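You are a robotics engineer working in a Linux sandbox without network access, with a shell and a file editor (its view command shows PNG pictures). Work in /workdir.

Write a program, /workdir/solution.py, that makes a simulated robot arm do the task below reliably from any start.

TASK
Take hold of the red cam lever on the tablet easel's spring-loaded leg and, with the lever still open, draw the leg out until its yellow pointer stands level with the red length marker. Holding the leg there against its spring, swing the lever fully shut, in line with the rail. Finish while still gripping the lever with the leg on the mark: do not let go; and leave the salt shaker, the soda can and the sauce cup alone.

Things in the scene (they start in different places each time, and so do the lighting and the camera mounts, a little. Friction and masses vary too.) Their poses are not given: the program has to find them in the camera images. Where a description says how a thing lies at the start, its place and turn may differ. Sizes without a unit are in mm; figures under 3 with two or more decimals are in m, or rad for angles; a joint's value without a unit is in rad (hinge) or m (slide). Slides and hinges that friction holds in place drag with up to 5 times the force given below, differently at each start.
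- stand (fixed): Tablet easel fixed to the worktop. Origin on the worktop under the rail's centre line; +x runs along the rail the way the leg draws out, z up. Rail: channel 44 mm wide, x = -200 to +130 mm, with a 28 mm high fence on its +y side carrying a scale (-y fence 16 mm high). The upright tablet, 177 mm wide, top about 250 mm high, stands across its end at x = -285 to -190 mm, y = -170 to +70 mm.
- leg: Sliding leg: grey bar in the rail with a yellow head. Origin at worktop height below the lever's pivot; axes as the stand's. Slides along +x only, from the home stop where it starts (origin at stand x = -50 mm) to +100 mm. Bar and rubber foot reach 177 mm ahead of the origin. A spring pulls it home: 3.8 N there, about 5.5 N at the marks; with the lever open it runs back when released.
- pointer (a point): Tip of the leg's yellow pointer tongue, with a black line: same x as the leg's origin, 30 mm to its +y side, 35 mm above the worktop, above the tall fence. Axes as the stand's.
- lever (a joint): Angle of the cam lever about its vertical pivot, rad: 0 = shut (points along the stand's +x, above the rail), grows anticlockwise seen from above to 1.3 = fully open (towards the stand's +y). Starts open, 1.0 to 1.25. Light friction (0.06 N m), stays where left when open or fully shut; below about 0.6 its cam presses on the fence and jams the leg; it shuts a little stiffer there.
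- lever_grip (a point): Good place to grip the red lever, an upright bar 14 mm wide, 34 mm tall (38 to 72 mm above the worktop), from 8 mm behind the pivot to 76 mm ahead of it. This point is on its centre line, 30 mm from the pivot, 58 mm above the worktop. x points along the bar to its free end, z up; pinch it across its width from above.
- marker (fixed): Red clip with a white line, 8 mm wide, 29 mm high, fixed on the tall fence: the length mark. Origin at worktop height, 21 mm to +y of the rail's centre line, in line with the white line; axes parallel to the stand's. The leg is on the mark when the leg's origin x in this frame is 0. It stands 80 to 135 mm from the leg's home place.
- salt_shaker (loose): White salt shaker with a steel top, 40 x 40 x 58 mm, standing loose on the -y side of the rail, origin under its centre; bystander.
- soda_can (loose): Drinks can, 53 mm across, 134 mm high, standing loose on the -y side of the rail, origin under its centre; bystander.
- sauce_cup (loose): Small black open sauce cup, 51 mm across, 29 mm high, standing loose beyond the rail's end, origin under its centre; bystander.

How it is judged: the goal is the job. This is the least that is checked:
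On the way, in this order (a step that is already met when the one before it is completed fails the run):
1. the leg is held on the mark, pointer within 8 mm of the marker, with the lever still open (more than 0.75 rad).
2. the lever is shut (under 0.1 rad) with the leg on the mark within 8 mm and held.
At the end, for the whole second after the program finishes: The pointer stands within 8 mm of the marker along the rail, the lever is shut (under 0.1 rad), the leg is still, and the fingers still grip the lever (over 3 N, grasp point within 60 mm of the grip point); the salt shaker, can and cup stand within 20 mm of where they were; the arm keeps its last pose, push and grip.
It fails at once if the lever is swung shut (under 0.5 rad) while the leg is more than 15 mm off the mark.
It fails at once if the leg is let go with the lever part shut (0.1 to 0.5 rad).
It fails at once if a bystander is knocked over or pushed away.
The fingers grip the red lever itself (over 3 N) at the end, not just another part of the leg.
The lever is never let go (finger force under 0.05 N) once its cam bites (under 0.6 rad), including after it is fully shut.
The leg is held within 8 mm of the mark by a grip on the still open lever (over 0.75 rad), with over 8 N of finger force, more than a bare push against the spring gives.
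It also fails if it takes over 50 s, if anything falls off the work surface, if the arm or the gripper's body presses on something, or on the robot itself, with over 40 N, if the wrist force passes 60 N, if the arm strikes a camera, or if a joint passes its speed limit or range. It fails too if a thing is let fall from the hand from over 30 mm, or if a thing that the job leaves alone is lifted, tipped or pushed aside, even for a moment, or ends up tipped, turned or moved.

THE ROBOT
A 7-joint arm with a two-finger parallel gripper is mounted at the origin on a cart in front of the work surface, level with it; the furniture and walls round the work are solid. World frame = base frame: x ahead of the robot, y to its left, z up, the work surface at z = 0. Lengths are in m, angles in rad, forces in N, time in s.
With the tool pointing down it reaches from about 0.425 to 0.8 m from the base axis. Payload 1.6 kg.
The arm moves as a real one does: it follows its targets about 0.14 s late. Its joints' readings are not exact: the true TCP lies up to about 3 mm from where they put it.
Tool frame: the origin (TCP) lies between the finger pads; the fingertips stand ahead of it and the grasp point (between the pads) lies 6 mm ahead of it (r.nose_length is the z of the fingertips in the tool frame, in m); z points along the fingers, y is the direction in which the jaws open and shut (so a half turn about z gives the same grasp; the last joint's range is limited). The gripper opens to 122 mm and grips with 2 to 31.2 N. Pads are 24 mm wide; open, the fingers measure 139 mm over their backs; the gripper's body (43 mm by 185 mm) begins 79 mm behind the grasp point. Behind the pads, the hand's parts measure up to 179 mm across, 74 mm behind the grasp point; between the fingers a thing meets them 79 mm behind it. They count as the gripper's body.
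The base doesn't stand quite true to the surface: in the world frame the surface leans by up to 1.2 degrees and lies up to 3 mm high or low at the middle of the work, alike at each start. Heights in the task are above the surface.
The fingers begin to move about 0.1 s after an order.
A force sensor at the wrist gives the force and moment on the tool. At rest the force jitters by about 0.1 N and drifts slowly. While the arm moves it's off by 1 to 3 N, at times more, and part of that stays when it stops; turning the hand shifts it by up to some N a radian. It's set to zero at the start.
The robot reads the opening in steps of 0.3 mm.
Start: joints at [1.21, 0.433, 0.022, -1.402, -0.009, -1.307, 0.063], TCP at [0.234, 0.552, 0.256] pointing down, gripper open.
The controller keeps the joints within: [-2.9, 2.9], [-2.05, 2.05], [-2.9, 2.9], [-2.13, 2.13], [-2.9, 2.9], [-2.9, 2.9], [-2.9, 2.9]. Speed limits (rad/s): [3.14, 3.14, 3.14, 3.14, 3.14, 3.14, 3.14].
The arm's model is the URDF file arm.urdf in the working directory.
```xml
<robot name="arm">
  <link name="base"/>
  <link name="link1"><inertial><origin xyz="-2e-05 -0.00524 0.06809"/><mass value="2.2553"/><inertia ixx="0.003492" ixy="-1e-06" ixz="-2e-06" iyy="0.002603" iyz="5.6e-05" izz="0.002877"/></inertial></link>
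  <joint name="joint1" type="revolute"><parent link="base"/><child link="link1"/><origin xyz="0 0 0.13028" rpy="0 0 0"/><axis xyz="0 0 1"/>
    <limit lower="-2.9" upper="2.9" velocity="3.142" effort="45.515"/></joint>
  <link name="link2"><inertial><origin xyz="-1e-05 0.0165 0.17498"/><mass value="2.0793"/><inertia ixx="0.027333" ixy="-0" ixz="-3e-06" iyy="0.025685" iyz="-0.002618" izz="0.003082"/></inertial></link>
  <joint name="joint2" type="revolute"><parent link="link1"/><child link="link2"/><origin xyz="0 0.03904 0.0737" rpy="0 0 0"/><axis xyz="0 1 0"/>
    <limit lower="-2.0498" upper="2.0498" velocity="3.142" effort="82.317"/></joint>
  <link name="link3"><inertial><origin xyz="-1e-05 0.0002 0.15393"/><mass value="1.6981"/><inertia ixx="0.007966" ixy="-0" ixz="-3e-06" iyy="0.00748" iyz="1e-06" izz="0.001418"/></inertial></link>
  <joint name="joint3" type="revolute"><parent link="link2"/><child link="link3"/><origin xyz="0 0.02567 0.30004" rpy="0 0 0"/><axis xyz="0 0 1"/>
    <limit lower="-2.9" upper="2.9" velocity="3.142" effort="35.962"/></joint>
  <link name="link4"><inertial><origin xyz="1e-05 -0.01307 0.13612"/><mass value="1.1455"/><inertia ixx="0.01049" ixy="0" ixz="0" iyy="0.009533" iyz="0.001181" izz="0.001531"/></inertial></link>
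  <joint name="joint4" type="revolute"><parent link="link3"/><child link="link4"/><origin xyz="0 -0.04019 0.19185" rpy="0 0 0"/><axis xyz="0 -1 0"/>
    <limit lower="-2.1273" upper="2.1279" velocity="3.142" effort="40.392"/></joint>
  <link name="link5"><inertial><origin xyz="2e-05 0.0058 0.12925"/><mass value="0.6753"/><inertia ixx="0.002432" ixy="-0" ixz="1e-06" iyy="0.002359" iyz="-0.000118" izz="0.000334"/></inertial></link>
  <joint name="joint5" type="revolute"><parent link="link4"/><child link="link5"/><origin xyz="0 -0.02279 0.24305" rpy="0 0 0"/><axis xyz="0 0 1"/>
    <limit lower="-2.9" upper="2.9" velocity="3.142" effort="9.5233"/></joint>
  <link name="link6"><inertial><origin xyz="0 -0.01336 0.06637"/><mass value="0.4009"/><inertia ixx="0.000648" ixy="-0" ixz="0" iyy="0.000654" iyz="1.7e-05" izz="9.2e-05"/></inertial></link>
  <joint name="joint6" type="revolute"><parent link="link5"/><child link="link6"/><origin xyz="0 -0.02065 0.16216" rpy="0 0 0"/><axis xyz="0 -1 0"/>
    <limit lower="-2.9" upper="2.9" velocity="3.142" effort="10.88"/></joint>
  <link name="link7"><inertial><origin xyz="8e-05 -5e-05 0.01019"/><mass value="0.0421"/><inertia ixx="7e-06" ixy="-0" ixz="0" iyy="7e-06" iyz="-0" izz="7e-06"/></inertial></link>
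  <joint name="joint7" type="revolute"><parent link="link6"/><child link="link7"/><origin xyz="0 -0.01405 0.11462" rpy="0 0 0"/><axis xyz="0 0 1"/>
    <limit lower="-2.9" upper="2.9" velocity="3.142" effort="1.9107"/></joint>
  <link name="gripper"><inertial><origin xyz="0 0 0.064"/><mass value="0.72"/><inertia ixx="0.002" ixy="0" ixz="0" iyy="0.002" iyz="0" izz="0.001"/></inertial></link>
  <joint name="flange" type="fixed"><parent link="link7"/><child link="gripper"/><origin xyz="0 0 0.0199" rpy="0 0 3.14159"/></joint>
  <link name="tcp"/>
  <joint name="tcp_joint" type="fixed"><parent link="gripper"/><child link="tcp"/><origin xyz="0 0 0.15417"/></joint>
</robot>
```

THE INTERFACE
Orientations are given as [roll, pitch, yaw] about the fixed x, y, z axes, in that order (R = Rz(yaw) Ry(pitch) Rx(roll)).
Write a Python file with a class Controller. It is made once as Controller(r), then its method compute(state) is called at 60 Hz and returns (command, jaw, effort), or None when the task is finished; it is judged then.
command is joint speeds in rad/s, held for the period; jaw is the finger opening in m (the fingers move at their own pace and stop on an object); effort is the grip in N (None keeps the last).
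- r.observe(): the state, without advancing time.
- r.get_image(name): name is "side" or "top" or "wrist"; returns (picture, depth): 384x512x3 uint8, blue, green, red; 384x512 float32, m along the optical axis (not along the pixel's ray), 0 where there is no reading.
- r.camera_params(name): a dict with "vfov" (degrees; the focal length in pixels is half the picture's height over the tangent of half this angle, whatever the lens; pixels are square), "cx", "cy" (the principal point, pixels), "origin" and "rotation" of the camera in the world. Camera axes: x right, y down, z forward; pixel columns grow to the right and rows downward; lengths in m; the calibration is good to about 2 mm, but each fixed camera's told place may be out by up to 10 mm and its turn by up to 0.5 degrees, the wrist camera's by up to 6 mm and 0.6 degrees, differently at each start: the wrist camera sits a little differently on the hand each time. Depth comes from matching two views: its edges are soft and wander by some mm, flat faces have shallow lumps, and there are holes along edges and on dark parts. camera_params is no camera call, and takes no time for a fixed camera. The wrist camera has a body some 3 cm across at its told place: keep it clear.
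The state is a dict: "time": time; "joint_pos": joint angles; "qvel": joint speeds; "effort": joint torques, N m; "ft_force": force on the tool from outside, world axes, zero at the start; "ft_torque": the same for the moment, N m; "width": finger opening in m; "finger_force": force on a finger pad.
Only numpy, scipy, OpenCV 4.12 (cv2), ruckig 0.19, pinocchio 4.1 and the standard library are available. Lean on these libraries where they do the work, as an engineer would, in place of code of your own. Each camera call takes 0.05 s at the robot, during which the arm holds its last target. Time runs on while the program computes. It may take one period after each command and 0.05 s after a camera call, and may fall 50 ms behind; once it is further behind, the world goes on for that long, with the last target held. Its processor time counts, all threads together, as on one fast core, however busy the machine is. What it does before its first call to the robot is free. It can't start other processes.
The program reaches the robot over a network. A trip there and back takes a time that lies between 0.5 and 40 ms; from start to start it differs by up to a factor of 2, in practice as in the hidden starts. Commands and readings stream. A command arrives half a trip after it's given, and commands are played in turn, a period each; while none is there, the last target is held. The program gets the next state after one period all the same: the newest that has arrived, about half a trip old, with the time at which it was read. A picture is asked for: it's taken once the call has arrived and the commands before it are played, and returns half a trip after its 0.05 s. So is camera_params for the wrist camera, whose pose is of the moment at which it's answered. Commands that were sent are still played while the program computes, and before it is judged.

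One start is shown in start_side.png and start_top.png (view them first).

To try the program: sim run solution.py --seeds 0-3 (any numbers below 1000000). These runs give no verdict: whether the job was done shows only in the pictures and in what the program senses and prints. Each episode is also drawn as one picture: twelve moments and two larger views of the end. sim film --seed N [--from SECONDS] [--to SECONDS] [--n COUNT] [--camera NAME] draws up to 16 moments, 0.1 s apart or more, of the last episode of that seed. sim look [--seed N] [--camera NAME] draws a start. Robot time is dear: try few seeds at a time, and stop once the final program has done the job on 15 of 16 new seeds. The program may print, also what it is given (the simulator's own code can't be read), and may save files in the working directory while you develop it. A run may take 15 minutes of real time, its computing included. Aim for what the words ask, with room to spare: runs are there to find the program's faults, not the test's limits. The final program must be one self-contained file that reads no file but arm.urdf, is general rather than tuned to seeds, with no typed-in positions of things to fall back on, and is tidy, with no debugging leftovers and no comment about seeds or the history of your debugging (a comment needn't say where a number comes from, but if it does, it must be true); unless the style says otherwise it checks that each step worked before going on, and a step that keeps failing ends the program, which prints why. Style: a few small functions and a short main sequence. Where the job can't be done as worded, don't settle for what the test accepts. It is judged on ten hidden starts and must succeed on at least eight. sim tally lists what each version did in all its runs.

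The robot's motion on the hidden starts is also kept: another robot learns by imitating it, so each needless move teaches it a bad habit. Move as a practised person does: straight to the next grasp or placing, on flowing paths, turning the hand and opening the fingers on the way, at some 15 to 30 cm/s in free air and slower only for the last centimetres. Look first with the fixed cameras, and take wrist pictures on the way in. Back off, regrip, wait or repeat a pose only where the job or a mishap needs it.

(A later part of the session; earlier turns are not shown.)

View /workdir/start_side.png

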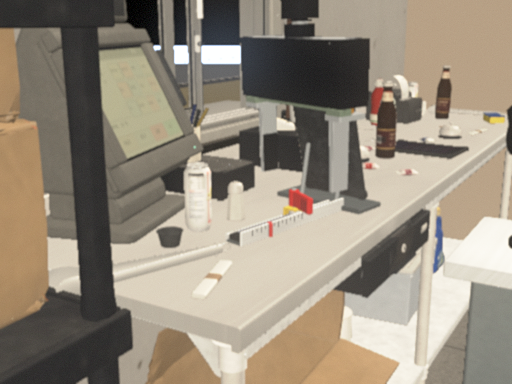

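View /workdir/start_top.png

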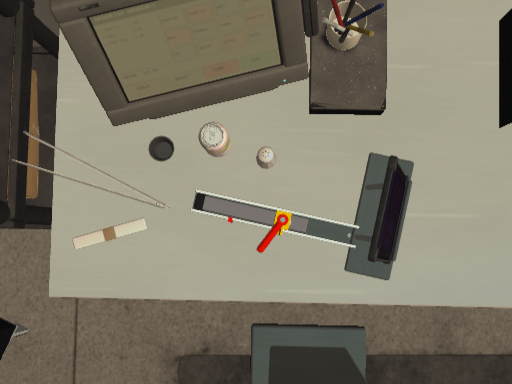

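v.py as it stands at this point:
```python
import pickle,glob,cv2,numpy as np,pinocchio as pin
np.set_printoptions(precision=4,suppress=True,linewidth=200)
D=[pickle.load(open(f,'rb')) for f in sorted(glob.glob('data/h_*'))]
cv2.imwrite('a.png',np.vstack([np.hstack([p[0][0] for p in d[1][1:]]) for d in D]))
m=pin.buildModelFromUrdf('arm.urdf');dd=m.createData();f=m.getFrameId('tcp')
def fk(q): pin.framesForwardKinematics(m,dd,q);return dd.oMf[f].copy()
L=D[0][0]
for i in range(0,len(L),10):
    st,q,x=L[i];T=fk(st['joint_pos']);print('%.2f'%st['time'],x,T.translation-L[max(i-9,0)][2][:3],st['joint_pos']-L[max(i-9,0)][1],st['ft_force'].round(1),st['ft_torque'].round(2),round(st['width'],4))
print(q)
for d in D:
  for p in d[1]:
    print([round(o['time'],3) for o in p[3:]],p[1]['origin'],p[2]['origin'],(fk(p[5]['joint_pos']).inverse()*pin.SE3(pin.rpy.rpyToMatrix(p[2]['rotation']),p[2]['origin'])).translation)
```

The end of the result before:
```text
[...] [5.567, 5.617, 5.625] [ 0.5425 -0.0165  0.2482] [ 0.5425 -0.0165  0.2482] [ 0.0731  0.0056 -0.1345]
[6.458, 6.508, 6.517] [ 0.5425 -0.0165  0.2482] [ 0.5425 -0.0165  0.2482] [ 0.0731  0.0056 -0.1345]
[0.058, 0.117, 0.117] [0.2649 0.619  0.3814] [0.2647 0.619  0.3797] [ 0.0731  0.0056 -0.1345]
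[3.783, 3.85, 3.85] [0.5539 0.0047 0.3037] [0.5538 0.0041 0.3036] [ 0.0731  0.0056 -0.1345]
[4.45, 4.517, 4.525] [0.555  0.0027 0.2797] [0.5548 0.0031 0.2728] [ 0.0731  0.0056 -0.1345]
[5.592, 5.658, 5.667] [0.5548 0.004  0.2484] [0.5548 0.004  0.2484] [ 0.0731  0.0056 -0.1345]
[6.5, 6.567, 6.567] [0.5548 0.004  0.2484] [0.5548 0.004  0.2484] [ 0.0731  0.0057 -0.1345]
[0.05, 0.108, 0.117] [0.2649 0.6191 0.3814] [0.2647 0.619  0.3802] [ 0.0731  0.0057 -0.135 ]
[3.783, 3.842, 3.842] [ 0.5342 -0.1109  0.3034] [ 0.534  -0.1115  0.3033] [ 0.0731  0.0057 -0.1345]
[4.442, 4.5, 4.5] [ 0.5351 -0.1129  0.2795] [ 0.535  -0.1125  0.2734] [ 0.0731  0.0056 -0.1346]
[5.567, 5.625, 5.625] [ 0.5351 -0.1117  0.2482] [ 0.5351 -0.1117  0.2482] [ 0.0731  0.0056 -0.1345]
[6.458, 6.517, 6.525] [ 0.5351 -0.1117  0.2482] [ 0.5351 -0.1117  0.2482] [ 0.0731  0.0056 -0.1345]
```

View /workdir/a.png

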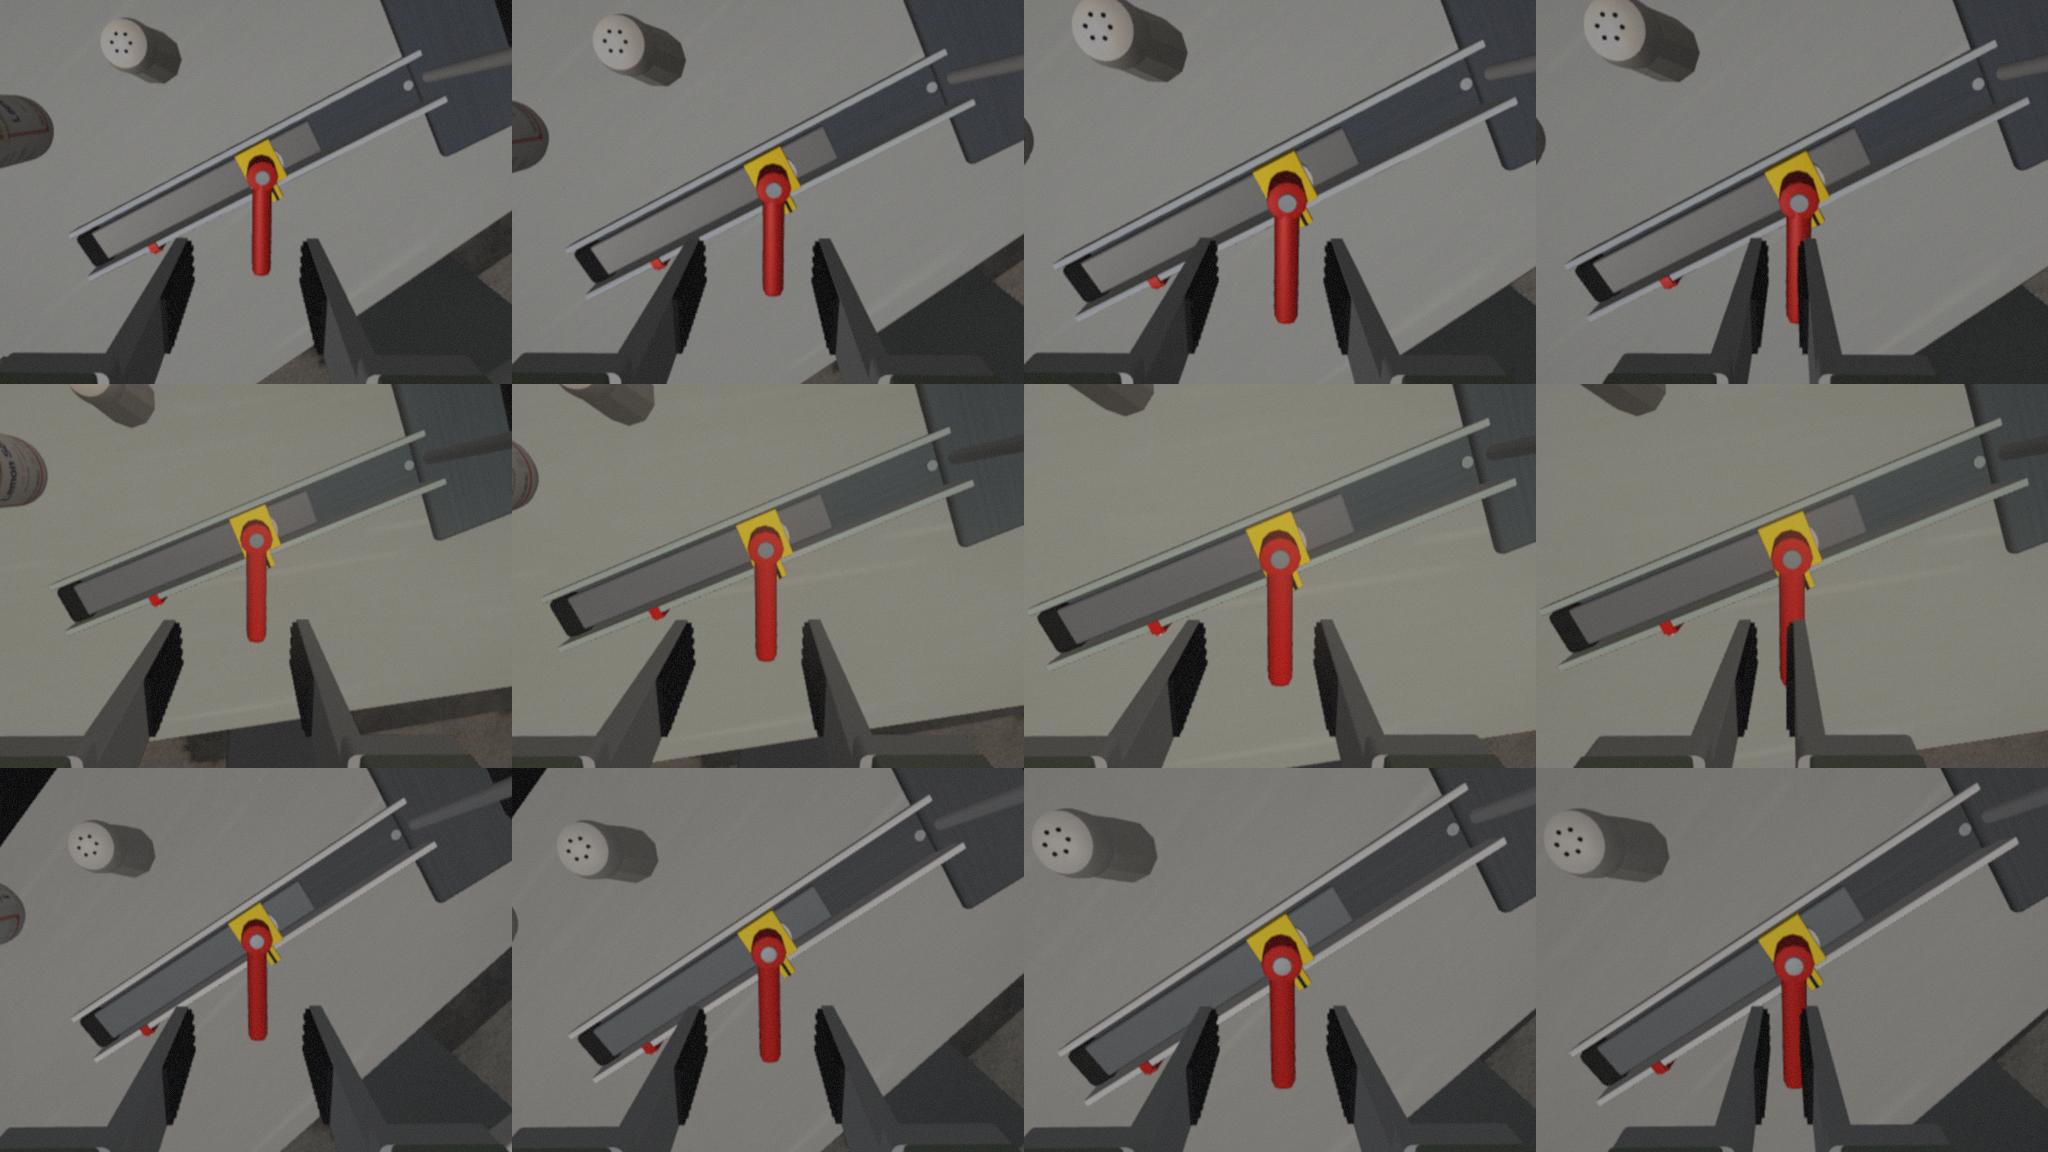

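```bash
cd /workdir; cat > v.py <<'E'
import pickle,glob,cv2,numpy as np,pinocchio as pin
from scipy import ndimage as ni
np.set_printoptions(precision=4,suppress=True,linewidth=200)
D=[pickle.load(open(f,'rb')) for f in sorted(glob.glob('data/h_*'))]
S=[pickle.load(open(f,'rb')) for f in sorted(glob.glob('data/p_*'))]
L=[np.clip(s['wrist'][0][0][200:].astype(int)*3,0,255).astype('uint8') for s in S]
z=[cv2.resize(d[1][3][0][0][130:330,100:356],None,fx=2,fy=2,interpolation=cv2.INTER_CUBIC) for d in D]
dz=[cv2.applyColorMap(np.clip((d[1][3][0][1]-.08)/.22*255,0,255).astype('uint8'),cv2.COLORMAP_TURBO) for d in D]
cv2.imwrite('a.png',np.vstack([np.hstack(L[:3]),np.hstack(L[3:]),np.hstack(z),np.hstack(dz)]))
for d in D:
  for k in (1,3):
    (im,z),_,c=d[1][k][:3];F=192/np.tan(np.radians(c['vfov']/2));v,u=np.mgrid[:384,:512]
    P=np.dstack([(u-c['cx'])/F*z,(v-c['cy'])/F*z,z])@pin.rpy.rpyToMatrix(c['rotation']).T+c['origin']
    Q=P[(abs(P[...,2])<.02)&(z>0)]
    for t in(.006,.003,.002,.002):
        A=np.c_[Q[:,:2]-[.5,0],np.ones(len(Q))];w=np.linalg.lstsq(A,Q[:,2],rcond=None)[0];e=A@w-Q[:,2];Q=Q[abs(e)<t]
    P[...,2]-=(P[...,:2]-[.5,0])@w[:2]+w[2]
    b,g,r=im.astype(float).transpose(2,0,1);red=(r>2*g)&(r>2*b)&(r>40)
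    hole=ni.binary_opening(ni.binary_fill_holes(red)&~red,iterations=2)
    print('plane',w,e.std().round(4),'bolt',np.median(P[hole&(z>0)],0),'red',np.percentile(P[red&(z>0)][:,2],[50,80]))
E
python3 v.py
```

View /workdir/a.png

```text
plane [-0.0005  0.0138 -0.0017] 0.0007 bolt [0.4991 0.0139 0.0749] red [0.0716 0.0725]
plane [-0.0004  0.0145 -0.0017] 0.0007 bolt [0.4995 0.0144 0.075 ] red [0.0716 0.0724]
plane [-0.0003  0.0198 -0.0017] 0.0007 bolt [0.5173 0.0086 0.0753] red [0.072  0.0728]
plane [-0.0001  0.0206 -0.0014] 0.0007 bolt [0.5178 0.0089 0.0755] red [0.072  0.0728]
plane [0.0075 0.025  0.0021] 0.0007 bolt [ 0.5004 -0.076   0.0746] red [0.0713 0.0723]
plane [0.0075 0.0256 0.0021] 0.0007 bolt [ 0.5004 -0.0759  0.0747] red [0.0714 0.0723]
```

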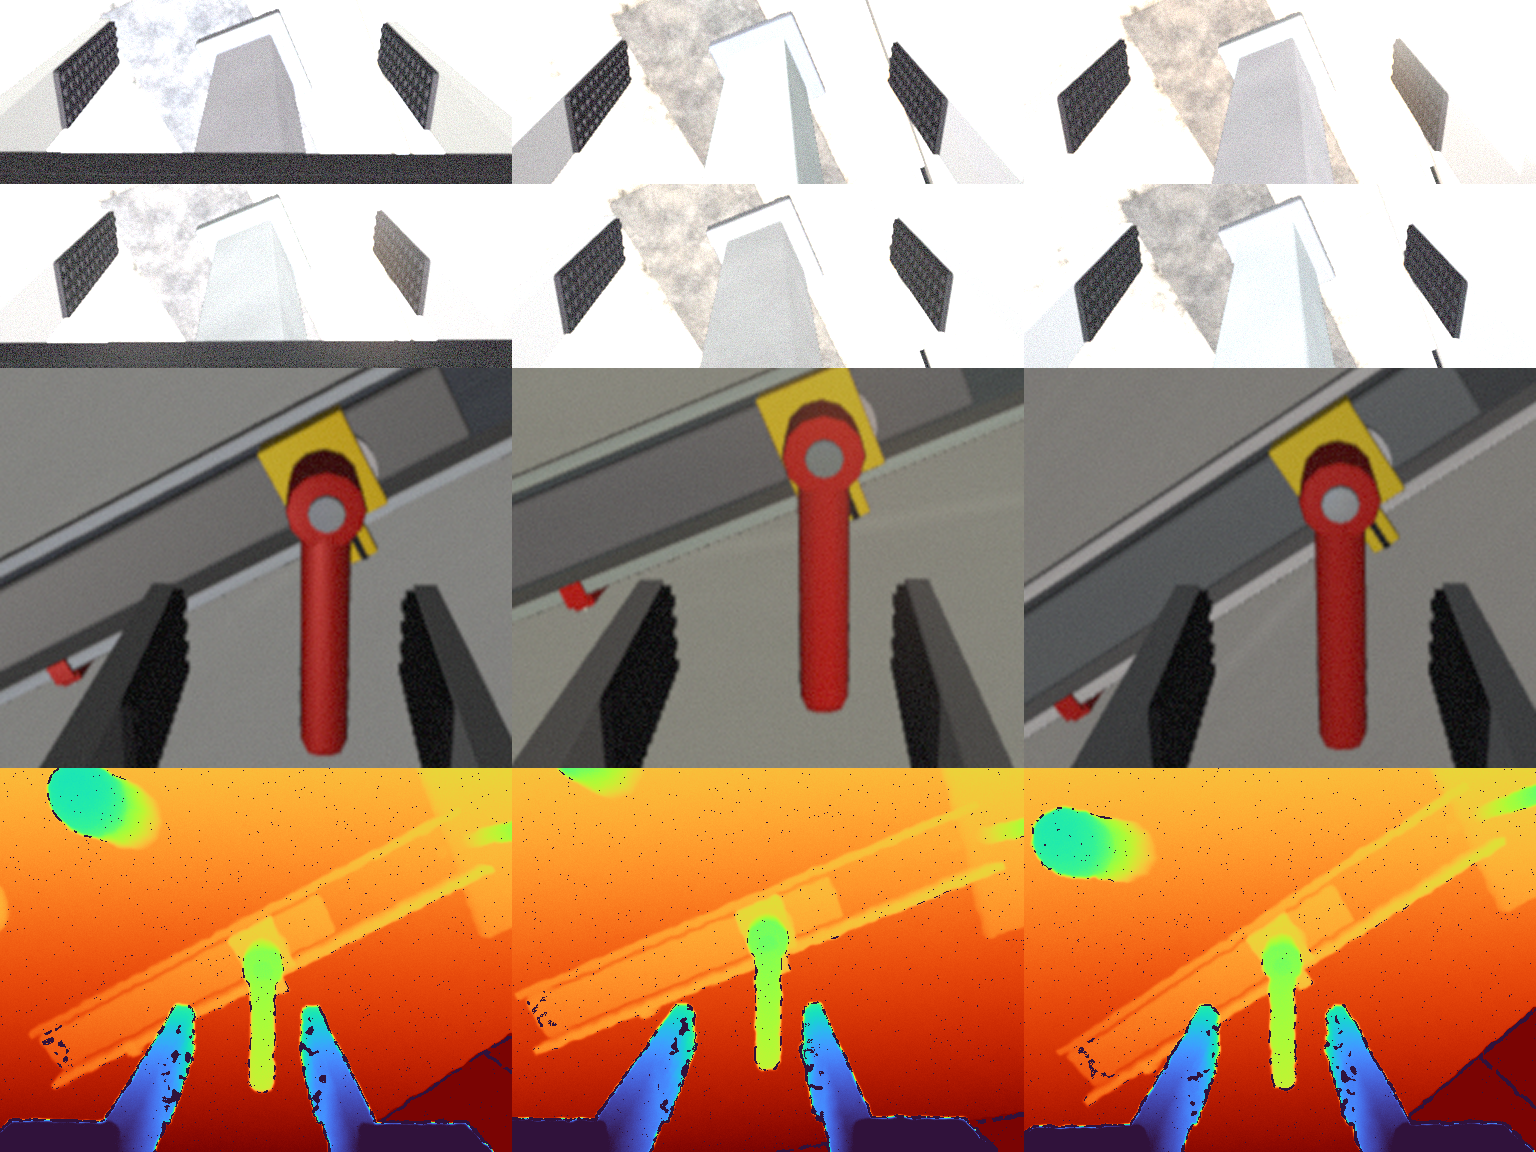

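```bash
cd /workdir; cat > v.py <<'E'
import pickle,glob,cv2,numpy as np,pinocchio as pin
from scipy import ndimage as ni
np.set_printoptions(precision=1,suppress=True,linewidth=200)
D=[pickle.load(open(f,'rb')) for f in sorted(glob.glob('data/h_*'))]
S=[pickle.load(open(f,'rb')) for f in sorted(glob.glob('data/p_*'))]
m=pin.buildModelFromUrdf('arm.urdf');dd=m.createData();f=m.getFrameId('tcp')
def fk(q): pin.framesForwardKinematics(m,dd,q);return dd.oMf[f].copy()
p=D[0][1][3];c=p[2];X=fk(p[5]['joint_pos']).inverse()*pin.SE3(pin.rpy.rpyToMatrix(c['rotation']),c['origin'])
F=192/np.tan(np.radians(c['vfov']/2));v,u=np.mgrid[:384,:512];out=[]
for n,z in enumerate([d[1][k][0][1] for d in D for k in (0,1,2,3)]+[s['wrist'][0][1] for s in S]):
    P=(np.dstack([(u-c['cx'])/F*z,(v-c['cy'])/F*z,z])@X.rotation.T+X.translation)[z>0]*1000
    P=P[(P[:,2]<35)&(P[:,2]>-60)]
    r=[]
    for s in(1,-1):
        Q=P[P[:,1]*s>0]; B=Q[(Q[:,2]>-25)&(Q[:,2]<5)]; x=np.percentile(B[:,0],75); Fc=Q[abs(Q[:,0]-x)<3]
        r+=[x,np.median(B[abs(B[:,0]-x)<2,1]),np.percentile(Fc[Fc[:,2]>-25,2],98)]
    print(n,np.array(r),(np.array(r[:3])+r[3:])/2)
    if n in(1,5,9):
        I=np.full((1000,600,3),255,'uint8')
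        for g in range(-60,61,10):
            for o in (300,800): I[np.clip(o+g*5,0,999)]=200 if g else 100
            I[:,min(300+g*5,599)]=200 if g else 100
        for a,o in((0,300),(1,800)): I[(o+P[:,2]*5).astype(int),np.clip(300+P[:,a]*5,0,599).astype(int)]=(0,0,200)
        out.append(I)
cv2.imwrite('a.png',np.hstack(out))
E
python3 v.py
```

View /workdir/a.png

```text
0 [  7.6  66.3  13.7   7.8 -61.6  14.2] [ 7.7  2.4 14. ]
1 [  8.3  31.   13.8   8.4 -26.8  15. ] [ 8.4  2.1 14.4]
2 [  8.3  31.2  14.3   8.4 -26.4  14.3] [ 8.3  2.4 14.3]
3 [  8.3  31.1  14.7   8.4 -26.5  15.7] [ 8.4  2.3 15.2]
4 [  9.7  61.5  13.4   8.9 -66.5  11.6] [ 9.3 -2.5 12.5]
5 [ 10.2  26.4  13.2   9.8 -31.9  13. ] [10.  -2.7 13.1]
6 [ 10.3  26.4  13.2   9.9 -31.4  13.2] [10.1 -2.5 13.2]
7 [ 10.5  26.4  13.4   9.9 -31.7  12.3] [10.2 -2.7 12.9]
8 [  9.2  67.3  11.7   8.5 -60.2  11.1] [ 8.8  3.6 11.4]
9 [  9.6  32.1  10.9   9.6 -25.3  12.2] [ 9.6  3.4 11.6]
10 [  9.7  32.2  11.4   9.5 -25.4  11. ] [ 9.6  3.4 11.2]
11 [  9.7  32.2  11.4   9.5 -25.3  11.8] [ 9.6  3.4 11.6]
12 [ 16.   66.6  15.6  16.4 -60.8  14.9] [16.2  2.9 15.3]
13 [  7.6  66.1  14.3   7.9 -61.7  14.1] [ 7.7  2.2 14.2]
14 [  9.8  61.5  13.8   8.9 -66.8  13. ] [ 9.3 -2.6 13.4]
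15 [ 13.4  65.4  17.6  12.7 -62.6  16.9] [13.1  1.4 17.3]
16 [ 12.6  65.7  11.2  12.3 -61.7  10.9] [12.5  2.  11. ]
17 [  9.2  67.3  12.3   8.6 -60.2  10.4] [ 8.9  3.5 11.3]
```

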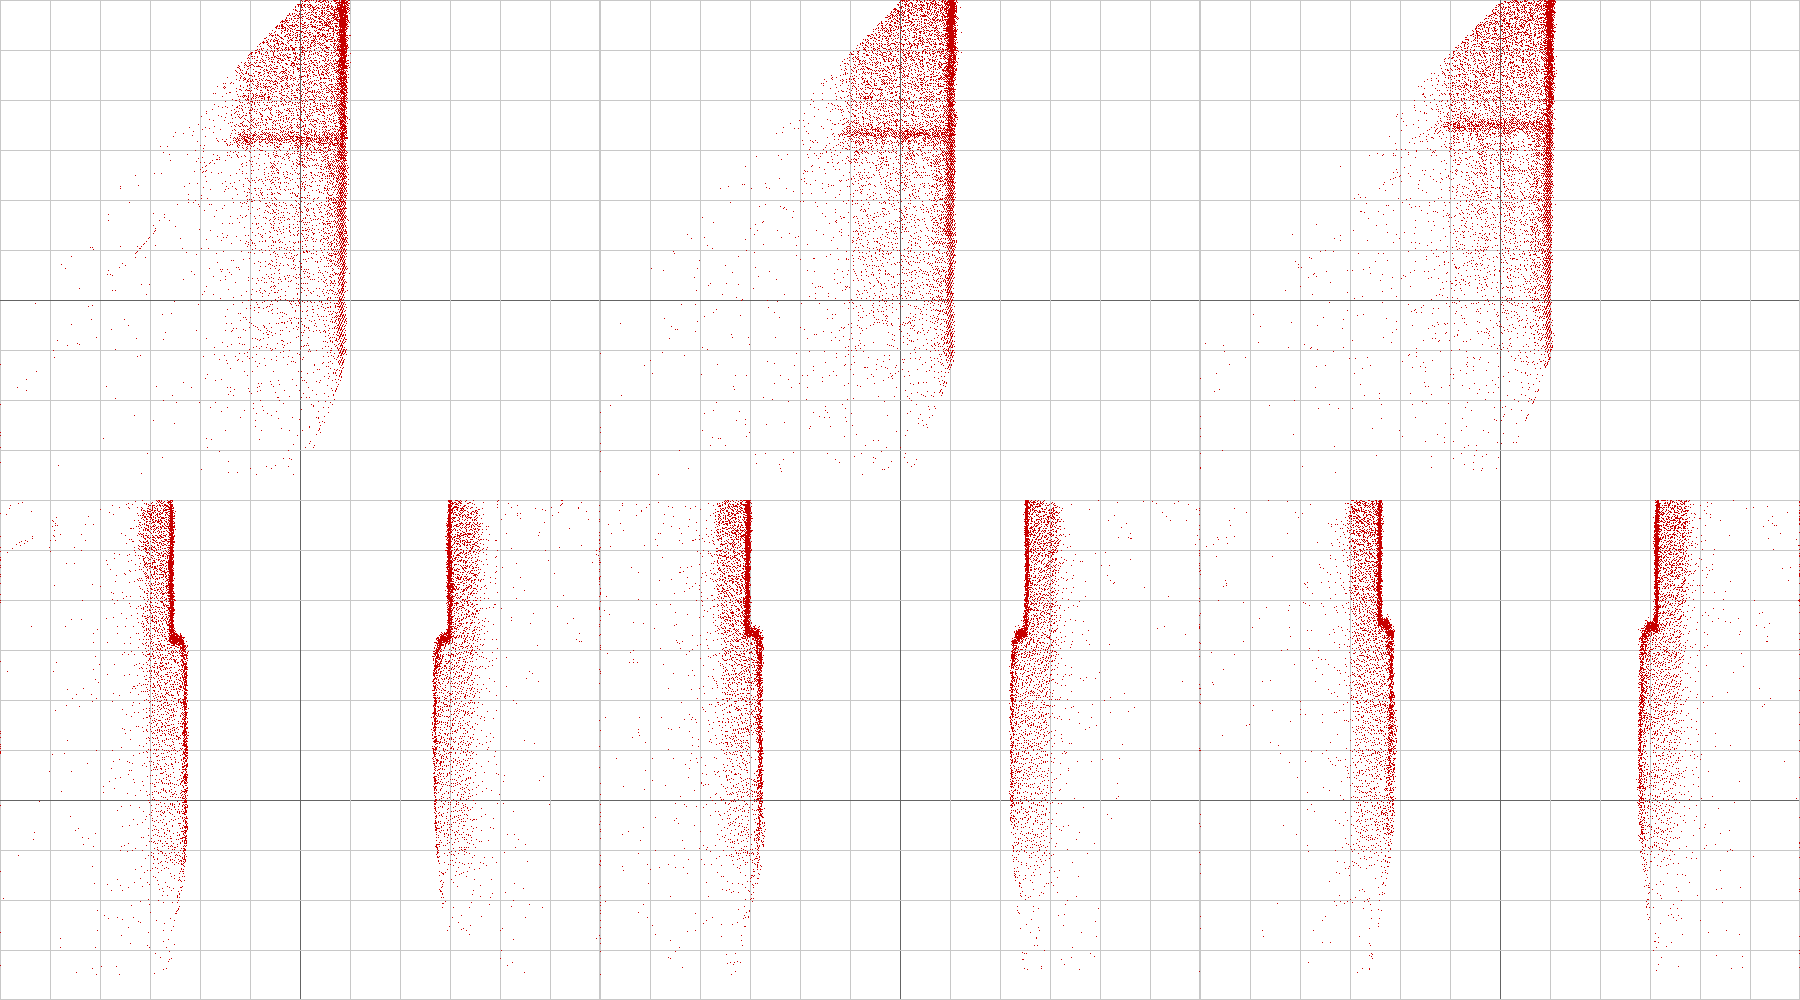

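```bash
cd /workdir; cat > solution.py <<'E'
"""Draw the easel's leg out to its marker by the cam lever, shut the lever and hold on.

Motions are planned for the lever, and the hand is carried along with it. A lever pose is
[x, y, z, tilt_x, tilt_y, yaw]: the top of the pivot bolt, the lean of the worktop and the
heading of the bar. Drawing the leg changes only the position, shutting only the yaw.
"""
import cv2
import numpy as np
import pinocchio as pin
import ruckig
from scipy import ndimage

DT = 1 / 60
START_JOINTS = np.array([1.21, 0.433, 0.022, -1.402, -0.009, -1.307, 0.063])
ELBOW_SWIVEL = -0.6     # joint 3; lets the hand come closer to the base
JOINT_SPEED = 2.0

BOLT_HEIGHT, BAR_HEIGHT, HEAD_HEIGHT, MARKER_HEIGHT = 0.075, 0.067, 0.035, 0.029
BAR_WIDTH, PAD_WIDTH, MARKER_OFFSET = 0.014, 0.024, 0.021
GRIP_RADIUS = 0.032
TCP_HEIGHT = 0.073      # a high grip, so that the gripper's body passes over the can
LOOK_ABOVE = 0.07
JAW_OPEN, GRIP_FORCE = 0.04, 30.0
MARK_TOLERANCE, SHUT_TOLERANCE = 0.003, 0.03


class Failure(Exception):
    """A step did not work."""


def require(condition, reason):
    if not condition:
        raise Failure(reason)


def wrap(angle):
    return (angle + np.pi) % (2 * np.pi) - np.pi


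def heading(vector):
    return np.arctan2(vector[1], vector[0])


def turned(points, yaw):
    """Plane points in axes that are turned by yaw."""
    c, s = np.cos(yaw), np.sin(yaw)
    return points @ np.array([[c, -s], [s, c]])


def lever_frame(pose):
    lean = pin.exp3(np.array([pose[3], pose[4], 0.0]))
    return pin.SE3(lean @ pin.rpy.rpyToMatrix(0.0, 0.0, pose[5]), np.array(pose[:3]))


def camera_frame(params):
    return pin.SE3(pin.rpy.rpyToMatrix(np.array(params["rotation"])), np.array(params["origin"]))


def pixel_rays(mask, params):
    """Camera-frame rays of unit depth through the pixels of a mask."""
    rows, cols = np.nonzero(mask)
    focal = mask.shape[0] / 2 / np.tan(np.radians(params["vfov"]) / 2)
    return np.c_[(cols - params["cx"]) / focal, (rows - params["cy"]) / focal, np.ones(len(rows))]


def point_cloud(depth, params, camera, stride):
    mask = np.zeros(depth.shape, bool)
    mask[::stride, ::stride] = depth[::stride, ::stride] > 0
    return (pixel_rays(mask, params) * depth[mask, None]) @ camera.rotation.T + camera.translation


def blobs(mask, least):
    """Connected parts of a mask that have at least so many pixels, largest first."""
    _, labels, stats, _ = cv2.connectedComponentsWithStats(mask.astype(np.uint8))
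    areas = stats[1:, cv2.CC_STAT_AREA]
    return [labels == i + 1 for i in np.argsort(-areas) if areas[i] >= least]


def mount_error(depth, params, mount, nose_length):
    """How far the fingers appear from their true place in the tool frame."""
    cloud = point_cloud(depth, params, mount, 1)
    cloud = cloud[np.all(np.abs(cloud) < [0.03, 0.05, 0.025], axis=1)]
    corners = []
    for finger in (cloud[cloud[:, 1] > 0], cloud[cloud[:, 1] < 0]):
        require(len(finger) > 50, "the wrist camera does not see the fingers")
        edge_x = np.percentile(finger[finger[:, 2] < 0.005, 0], 75)
        edge = finger[np.abs(finger[:, 0] - edge_x) < 0.003]
        corners.append([edge_x, np.median(edge[:, 1]), np.percentile(edge[:, 2], 98)])
    tip = nose_length - 0.003   # soft depth edges round the fingertips off
    return np.clip(np.mean(corners, axis=0) - [PAD_WIDTH / 2, 0.0, tip], -0.008, 0.008)


class View:
    """One picture, measured in the frame of the worktop that it shows."""

    def __init__(self, picture, depth, params, camera):
        self.picture, self.params = picture, params
        hue, saturation, value = cv2.split(cv2.cvtColor(picture, cv2.COLOR_BGR2HSV))
        vivid = (saturation > 115) & (value > 35)
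        self.red = vivid & ((hue < 9) | (hue > 170))
        self.yellow = vivid & (hue > 18) & (hue < 36)

        cloud = point_cloud(depth, params, camera, 4)
        terms, plane = np.c_[cloud[:, :2], np.ones(len(cloud))], np.zeros(3)
        for band in (0.025, 0.01, 0.005, 0.003, 0.003):
            near = np.abs(terms @ plane - cloud[:, 2]) < band
            require(near.sum() > 300, "the worktop is not in view")
            plane = np.linalg.lstsq(terms[near], cloud[near, 2], rcond=None)[0]
        self.tilt = np.array([plane[1], -plane[0]])
        self.worktop = pin.SE3(pin.exp3(np.r_[self.tilt, 0.0]), np.array([0.0, 0.0, plane[2]]))
        self.camera = self.worktop.inverse() * camera

    def project(self, mask, height):
        """Where the pixels of a mask lie if they are this high above the worktop."""
        rays = pixel_rays(mask, self.params) @ self.camera.rotation.T
        origin = self.camera.translation
        return origin[:2] + rays[:, :2] * (height - origin[2]) / rays[:, 2:]

    def from_pivot(self, lever, mask, height):
        return self.project(mask, height) - self.worktop.actInv(lever[:3])[:2]


def find_lever(view):
    """Pose of the lever: a long red blob with a grey bolt in it, over the yellow head."""
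    head = view.project(view.yellow, HEAD_HEIGHT)
    for blob in blobs(view.red, 100):
        box = ndimage.find_objects(blob.astype(np.uint8))[0]
        holes = np.zeros_like(blob)
        holes[box] = ndimage.binary_fill_holes(blob[box]) & ~blob[box]
        for bolt in blobs(holes, 2):
            pivot = view.project(bolt, BOLT_HEIGHT).mean(axis=0)
            bar = view.project(blob, BAR_HEIGHT) - pivot
            bar = bar[np.linalg.norm(bar, axis=1) > 0.04]
            if len(bar) > 30 and np.sum(np.linalg.norm(head - pivot, axis=1) < 0.022) > 20:
                top = view.worktop.act(np.r_[pivot, BOLT_HEIGHT])
                return np.r_[top, view.tilt, heading(bar.mean(axis=0))]
    raise Failure("the lever is not in view")


def find_rail(view, lever, guess, spread):
    """Heading of the rail: the one near the guess along which the picture's edges line up."""
    edges = view.from_pivot(lever, cv2.Canny(view.picture, 40, 100) > 0, 0.02)
    along, across = np.abs(turned(edges, guess)).T
    edges = edges[(along < 0.18) & (across < 0.035 + spread * along)]
    require(len(edges) > 100, "the rail is not in view")

    def alignment(yaw):
        counts = np.histogram(turned(edges, yaw)[:, 1], 280, (-0.035, 0.035))[0]
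        return np.sum(ndimage.gaussian_filter1d(counts.astype(float), 2) ** 2)

    rough = max(guess + np.arange(-spread, spread, 0.008), key=alignment)
    return max(rough + np.linspace(-0.008, 0.008, 17), key=alignment)


def find_marker(view, lever, rail):
    """Distance along the rail from the pivot to the marker, or None if that is hidden."""
    for blob in blobs(view.red, 6):
        points = turned(view.from_pivot(lever, blob, MARKER_HEIGHT), rail)
        along = points[(points[:, 1] > MARKER_OFFSET) & (points[:, 1] < 0.035), 0]
        if len(along) > 3 and 0.005 < np.ptp(along) < 0.015 and 0.06 < along.mean() < 0.15:
            return along.mean()
    return None


class Arm:
    """Carries the hand along lever poses. The motion methods yield robot commands."""

    def __init__(self, state):
        self.model = pin.buildModelFromUrdf("arm.urdf")
        self.data = self.model.createData()
        self.tcp = self.model.getFrameId("tcp")
        self.state = state
        # At first the joints sag a little from the targets that the commands add on to.
        self.target = np.clip(START_JOINTS, state["joint_pos"] - 0.02, state["joint_pos"] + 0.02)
        # The hand in the lever's frame, with the wrist camera on the pivot's side.
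        self.grip = pin.SE3(pin.rpy.rpyToMatrix(np.pi, 0.0, np.pi),
                            np.array([GRIP_RADIUS, 0.0, TCP_HEIGHT - BOLT_HEIGHT]))
        frame = self.hand(self.target) * self.grip.inverse()
        normal = frame.rotation[:, 2]
        self.pose = np.r_[frame.translation, -normal[1], normal[0], heading(frame.rotation[:, 0])]
        self.velocity = np.zeros(6)
        self.jaw = JAW_OPEN
        self.soft_axes = np.zeros((3, 3))   # projects onto the directions that yield to force
        self.force_zero = np.zeros(3)
        self.give = np.zeros(3)

    def hand(self, joints):
        pin.framesForwardKinematics(self.model, self.data, joints)
        return self.data.oMf[self.tcp].copy()

    def command(self):
        """One period's command towards self.pose."""
        force = self.soft_axes @ (self.state["ft_force"] - self.force_zero)
        excess = force * (1 - 3.0 / max(np.linalg.norm(force), 3.0))
        self.give = np.clip(self.give + 0.0007 * excess * DT, -0.008, 0.008)
        goal, now = lever_frame(self.pose) * self.grip, self.hand(self.target)
        error = np.r_[goal.translation + self.give - now.translation,
                      pin.log3(goal.rotation @ now.rotation.T)]
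        jacobian = pin.computeFrameJacobian(self.model, self.data, self.target, self.tcp,
                                            pin.LOCAL_WORLD_ALIGNED)
        step = np.zeros(7)
        step[2] = 10 * np.linalg.norm(error[:3]) * (ELBOW_SWIVEL - self.target[2])
        step += np.linalg.pinv(jacobian, 1e-3) @ (error - jacobian @ step)
        step /= max(1.0, np.abs(step).max() / (JOINT_SPEED * DT))
        limit = self.model.upperPositionLimit - 0.015
        step = np.clip(self.target + step, -limit, limit) - self.target
        self.target = self.target + step
        return step / DT, self.jaw, GRIP_FORCE

    def move(self, goal, speed, sinking=0.0):
        """Go smoothly to a lever pose, arriving at rest or at a downward speed."""
        plan, path = ruckig.InputParameter(6), ruckig.Trajectory(6)
        plan.current_position, plan.current_velocity = list(self.pose), list(self.velocity)
        plan.target_position = [*goal[:5], self.pose[5] + wrap(goal[5] - self.pose[5])]
        plan.target_velocity = [0.0, 0.0, -sinking, 0.0, 0.0, 0.0]
        plan.max_velocity = [speed] * 3 + [0.9] * 3
        plan.max_acceleration = [0.5] * 3 + [2.0] * 3
        plan.max_jerk = [2.0] * 3 + [8.0] * 3
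        plan.synchronization = ruckig.Synchronization.Phase
        ruckig.Ruckig(6).calculate(plan, path)
        for time in np.arange(DT, path.duration + DT, DT):
            self.pose, self.velocity, _ = map(np.array, path.at_time(min(time, path.duration)))
            require(np.linalg.norm(self.state["ft_force"]) < 40, "the hand is blocked")
            yield self.command()

    def hold(self, seconds, until=lambda: False):
        for _ in range(round(seconds / DT)):
            if until():
                return
            yield self.command()

    def gripping(self):
        return self.state["finger_force"] > 15 and abs(self.state["width"] - BAR_WIDTH) < 0.005


class Controller:
    def __init__(self, r):
        self.r = r
        self.arm = Arm(r.observe())
        told = camera_frame(r.camera_params("wrist"))
        self.told_mount = self.arm.hand(r.observe()["joint_pos"]).inverse() * told
        self.mount = None
        self.steps = self.main()

    def compute(self, state):
        self.arm.state = state
        try:
            return next(self.steps, None)
        except Failure as failure:
            print("Stopped:", failure)
            return None

    def look(self):
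        """A wrist view and the hand's pose in it. The first one also corrects the camera's mount."""
        params = self.r.camera_params("wrist")
        picture, depth = self.r.get_image("wrist")
        if self.mount is None:
            error = mount_error(depth, params, self.told_mount, self.r.nose_length)
            self.mount = pin.SE3(self.told_mount.rotation, self.told_mount.translation - error)
        hand = camera_frame(params) * self.told_mount.inverse()
        return View(picture, depth, params, hand * self.mount), hand

    def survey(self):
        """The lever's pose, the rail's heading and the way to the marker, from the top camera."""
        params = self.r.camera_params("top")
        view = View(*self.r.get_image("top"), params, camera_frame(params))
        lever = find_lever(view)
        rail = find_rail(view, lever, lever[5] - 1.125, 0.25)
        travel = find_marker(view, lever, rail)
        require(travel, "the marker is not in view")
        return lever, rail, travel

    def grasp(self, lever):
        """Swoop onto the lever, correcting the aim on the way down, and pinch it."""
        arm = self.arm
        yield from arm.move(lever + [0, 0, LOOK_ABOVE, 0, 0, 0], 0.26, sinking=0.06)
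        yield from arm.move(find_lever(self.look()[0]), 0.09)
        arm.jaw = 0.0
        yield from arm.hold(0.15)
        arm.force_zero = arm.state["ft_force"].copy()   # the pads have not touched yet
        yield from arm.hold(1.5, until=arm.gripping)
        require(arm.gripping(), "the fingers did not close on the lever")

    def aim(self, rail, travel):
        """With the lever in hand: where its pivot must go, the rail's direction and its heading."""
        arm = self.arm
        view, hand = self.look()
        lever = find_lever(view)
        rail = find_rail(view, lever, rail, 0.05)
        travel = find_marker(view, lever, rail) or travel
        direction = lever_frame(np.r_[lever[:5], rail]).rotation[:, 0]
        # From here on, turn about the pivot as it really lies in the hand.
        offset = arm.grip.act(hand.actInv(lever[:3]))
        arm.pose[:3] = lever_frame(arm.pose).act(offset)
        arm.grip = pin.SE3(arm.grip.rotation, arm.grip.translation - offset)
        arm.soft_axes = np.eye(3) - np.outer(direction, direction)
        return lever[:3] + travel * direction, direction, rail

    def inspect(self, mark, direction, rail):
        """Let the arm arrive, then measure how far the leg is short of the mark and the lever's angle."""
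        yield from self.arm.hold(0.25)
        require(self.arm.gripping(), "the grip on the lever is lost")
        view, _ = self.look()
        lever = find_lever(view)
        return (mark - lever[:3]) @ direction, wrap(lever[5] - find_rail(view, lever, rail, 0.05))

    def draw_leg(self, mark, direction, rail):
        goal = np.r_[mark, self.arm.pose[3:]]
        for _ in range(3):
            yield from self.arm.move(goal, 0.12)
            short, angle = yield from self.inspect(mark, direction, rail)
            require(angle > 0.8, "the lever did not stay open")
            if abs(short) < MARK_TOLERANCE:
                return angle
            goal[:3] += short * direction
        raise Failure(f"the leg stays {short * 1000:.1f} mm short of the mark")

    def shut_lever(self, angle, mark, direction, rail):
        for _ in range(3):
            yield from self.arm.move(self.arm.pose - [0, 0, 0, 0, 0, angle + 0.01], 0.12)
            short, angle = yield from self.inspect(mark, direction, rail)
            require(abs(short) < 2 * MARK_TOLERANCE, f"the leg slipped {short * 1000:.1f} mm off the mark")
            if angle < SHUT_TOLERANCE:
                return short, angle
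        raise Failure(f"the lever stays open by {angle:.2f} rad")

    def main(self):
        lever, rail, travel = self.survey()
        yield from self.grasp(lever)
        mark, direction, rail = self.aim(rail, travel)
        angle = yield from self.draw_leg(mark, direction, rail)
        short, angle = yield from self.shut_lever(angle, mark, direction, rail)
        print(f"Done: leg {-short * 1000:+.1f} mm from the mark, lever at {angle:.3f} rad, "
              f"grip {self.arm.state['finger_force']:.0f} N")
E
cat > t.py <<'E'
from solution import *
import pickle,glob,time
np.set_printoptions(precision=4,suppress=True,linewidth=200)
for f in sorted(glob.glob('data/p_*')):
    (im,z),c=pickle.load(open(f,'rb'))['top'];t=time.process_time();v=View(im,z,c,camera_frame(c));l=find_lever(v);r=find_rail(v,l,l[5]-1.125,.25);print(f,l,r,find_marker(v,l,r),time.process_time()-t)
for f in sorted(glob.glob('data/h_*')):
    L,P,_=pickle.load(open(f,'rb'));print(f);A=Arm(L[0][0]);X=A.hand(P[3][5]['joint_pos']).inverse()*camera_frame(P[3][2])
    for k,j in((1,1),(2,1),(2,2),(3,1),(4,1)):
        im,z=P[k][0];c=P[k][j];t=time.process_time();e=mount_error(z,c,X,.017);v=View(im,z,c,camera_frame(c));l=find_lever(v);t=time.process_time()-t;r=find_rail(v,l,l[5]-1.125,.25);print(k,j,l,round(r,4),find_marker(v,l,r),e,t)
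E
OMP_NUM_THREADS=1 python3 t.py
```

```text
data/p_4291939.pkl [ 0.4497 -0.0544  0.069   0.0148 -0.0029  2.5832] 1.4572189211970472 0.08332868314833705 0.03136456999999998
data/p_4416107.pkl [ 0.5112  0.0158  0.0839  0.017  -0.0054  2.4458] 1.3647627074084594 0.11264859744273155 0.02594246
data/p_4519007.pkl [ 0.5124  0.0168  0.0706  0.0201 -0.0015  2.9697] 1.794737380343217 0.09694147334239431 0.023521499999999973
data/p_4546161.pkl [ 0.5171 -0.0418  0.0653  0.0157 -0.0005  2.5278] 1.3537934762602757 0.11276476036952524 0.022745979999999943
data/p_4564077.pkl [ 0.4571 -0.096   0.0743  0.0079  0.0007  2.5878] 1.612845475878526 0.08573215072407366 0.023760669999999928
data/p_4570556.pkl [ 0.5084 -0.0765  0.0694  0.0141  0.0005  2.3271] 1.3221479680127242 0.12530217525013418 0.023824029999999996
data/h_4416107.pkl
1 1 [0.4993 0.0143 0.0735 0.014  0.0003 2.4527] 1.3687 0.11174402541277176 [-0.0036  0.0022  0.0004] 0.02941954999999996
2 1 [0.4995 0.0143 0.0735 0.0143 0.0002 2.4527] 1.3687 0.11143973991947104 [-0.0037  0.0024  0.0003] 0.025034769999999984
2 2 [0.4992 0.0146 0.0683 0.0144 0.0012 2.4532] 1.3692 0.111439752608256 [-0.0037  0.0024  0.0003] 0.023410739999999985
3 1 [0.4996 0.0144 0.0735 0.0145 0.0004 2.4552] 1.3692 0.11150225951702017 [-0.0036  0.0024  0.0012] 0.024452059999999998
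4 1 [0.4996 0.0144 0.0735 0.0145 0.0003 2.404 ] 1.369 0.11164237839849658 [-0.0035  0.002   0.0015] 0.023922959999999938
data/h_4519007.pkl
1 1 [0.5174 0.0091 0.0736 0.0202 0.0001 2.9925] 1.8045 0.09619227408406038 [-0.002  -0.0027 -0.0009] 0.023177469999999922
2 1 [ 0.5175  0.009   0.0746  0.0203 -0.0001  2.9915] 1.8045 0.09623204175488856 [-0.0019 -0.0024 -0.0008] 0.02099443000000001
2 2 [0.517  0.0094 0.0677 0.0203 0.0014 2.992 ] 1.805 0.09623207569017293 [-0.0019 -0.0024 -0.0008] 0.02231419999999995
3 1 [0.5176 0.009  0.0739 0.0207 0.0001 2.9918] 1.8038 0.09606015308942778 [-0.0018 -0.0026 -0.0011] 0.02078743999999999
4 1 [0.5176 0.009  0.0738 0.0206 0.0001 2.9084] 1.8044 0.09599443225204472 [-0.0017 -0.0026  0.0002] 0.021705780000000008
data/h_4570556.pkl
1 1 [ 0.5007 -0.0755  0.0753  0.0251 -0.0077  2.347 ] 1.338 0.12256035065188943 [-0.0024  0.0033 -0.0025] 0.021415960000000123
2 1 [ 0.5007 -0.0758  0.0761  0.0253 -0.0078  2.3461] 1.3381 0.12274526686357391 [-0.0024  0.0034 -0.0028] 0.02048019999999995
2 2 [ 0.5004 -0.0754  0.07    0.0256 -0.0066  2.3466] 1.3386 0.12274533727628079 [-0.0024  0.0034 -0.0028] 0.020664589999999983
3 1 [ 0.5005 -0.076   0.0752  0.0255 -0.0076  2.3459] 1.3379 0.12246725110933845 [-0.0024  0.0033 -0.0024] 0.02133145000000014
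4 1 [ 0.5006 -0.076   0.0752  0.0257 -0.0076  2.3206] 1.3376 0.12248819833573665 [-0.0021  0.0032 -0.0021] 0.02039645000000001
```

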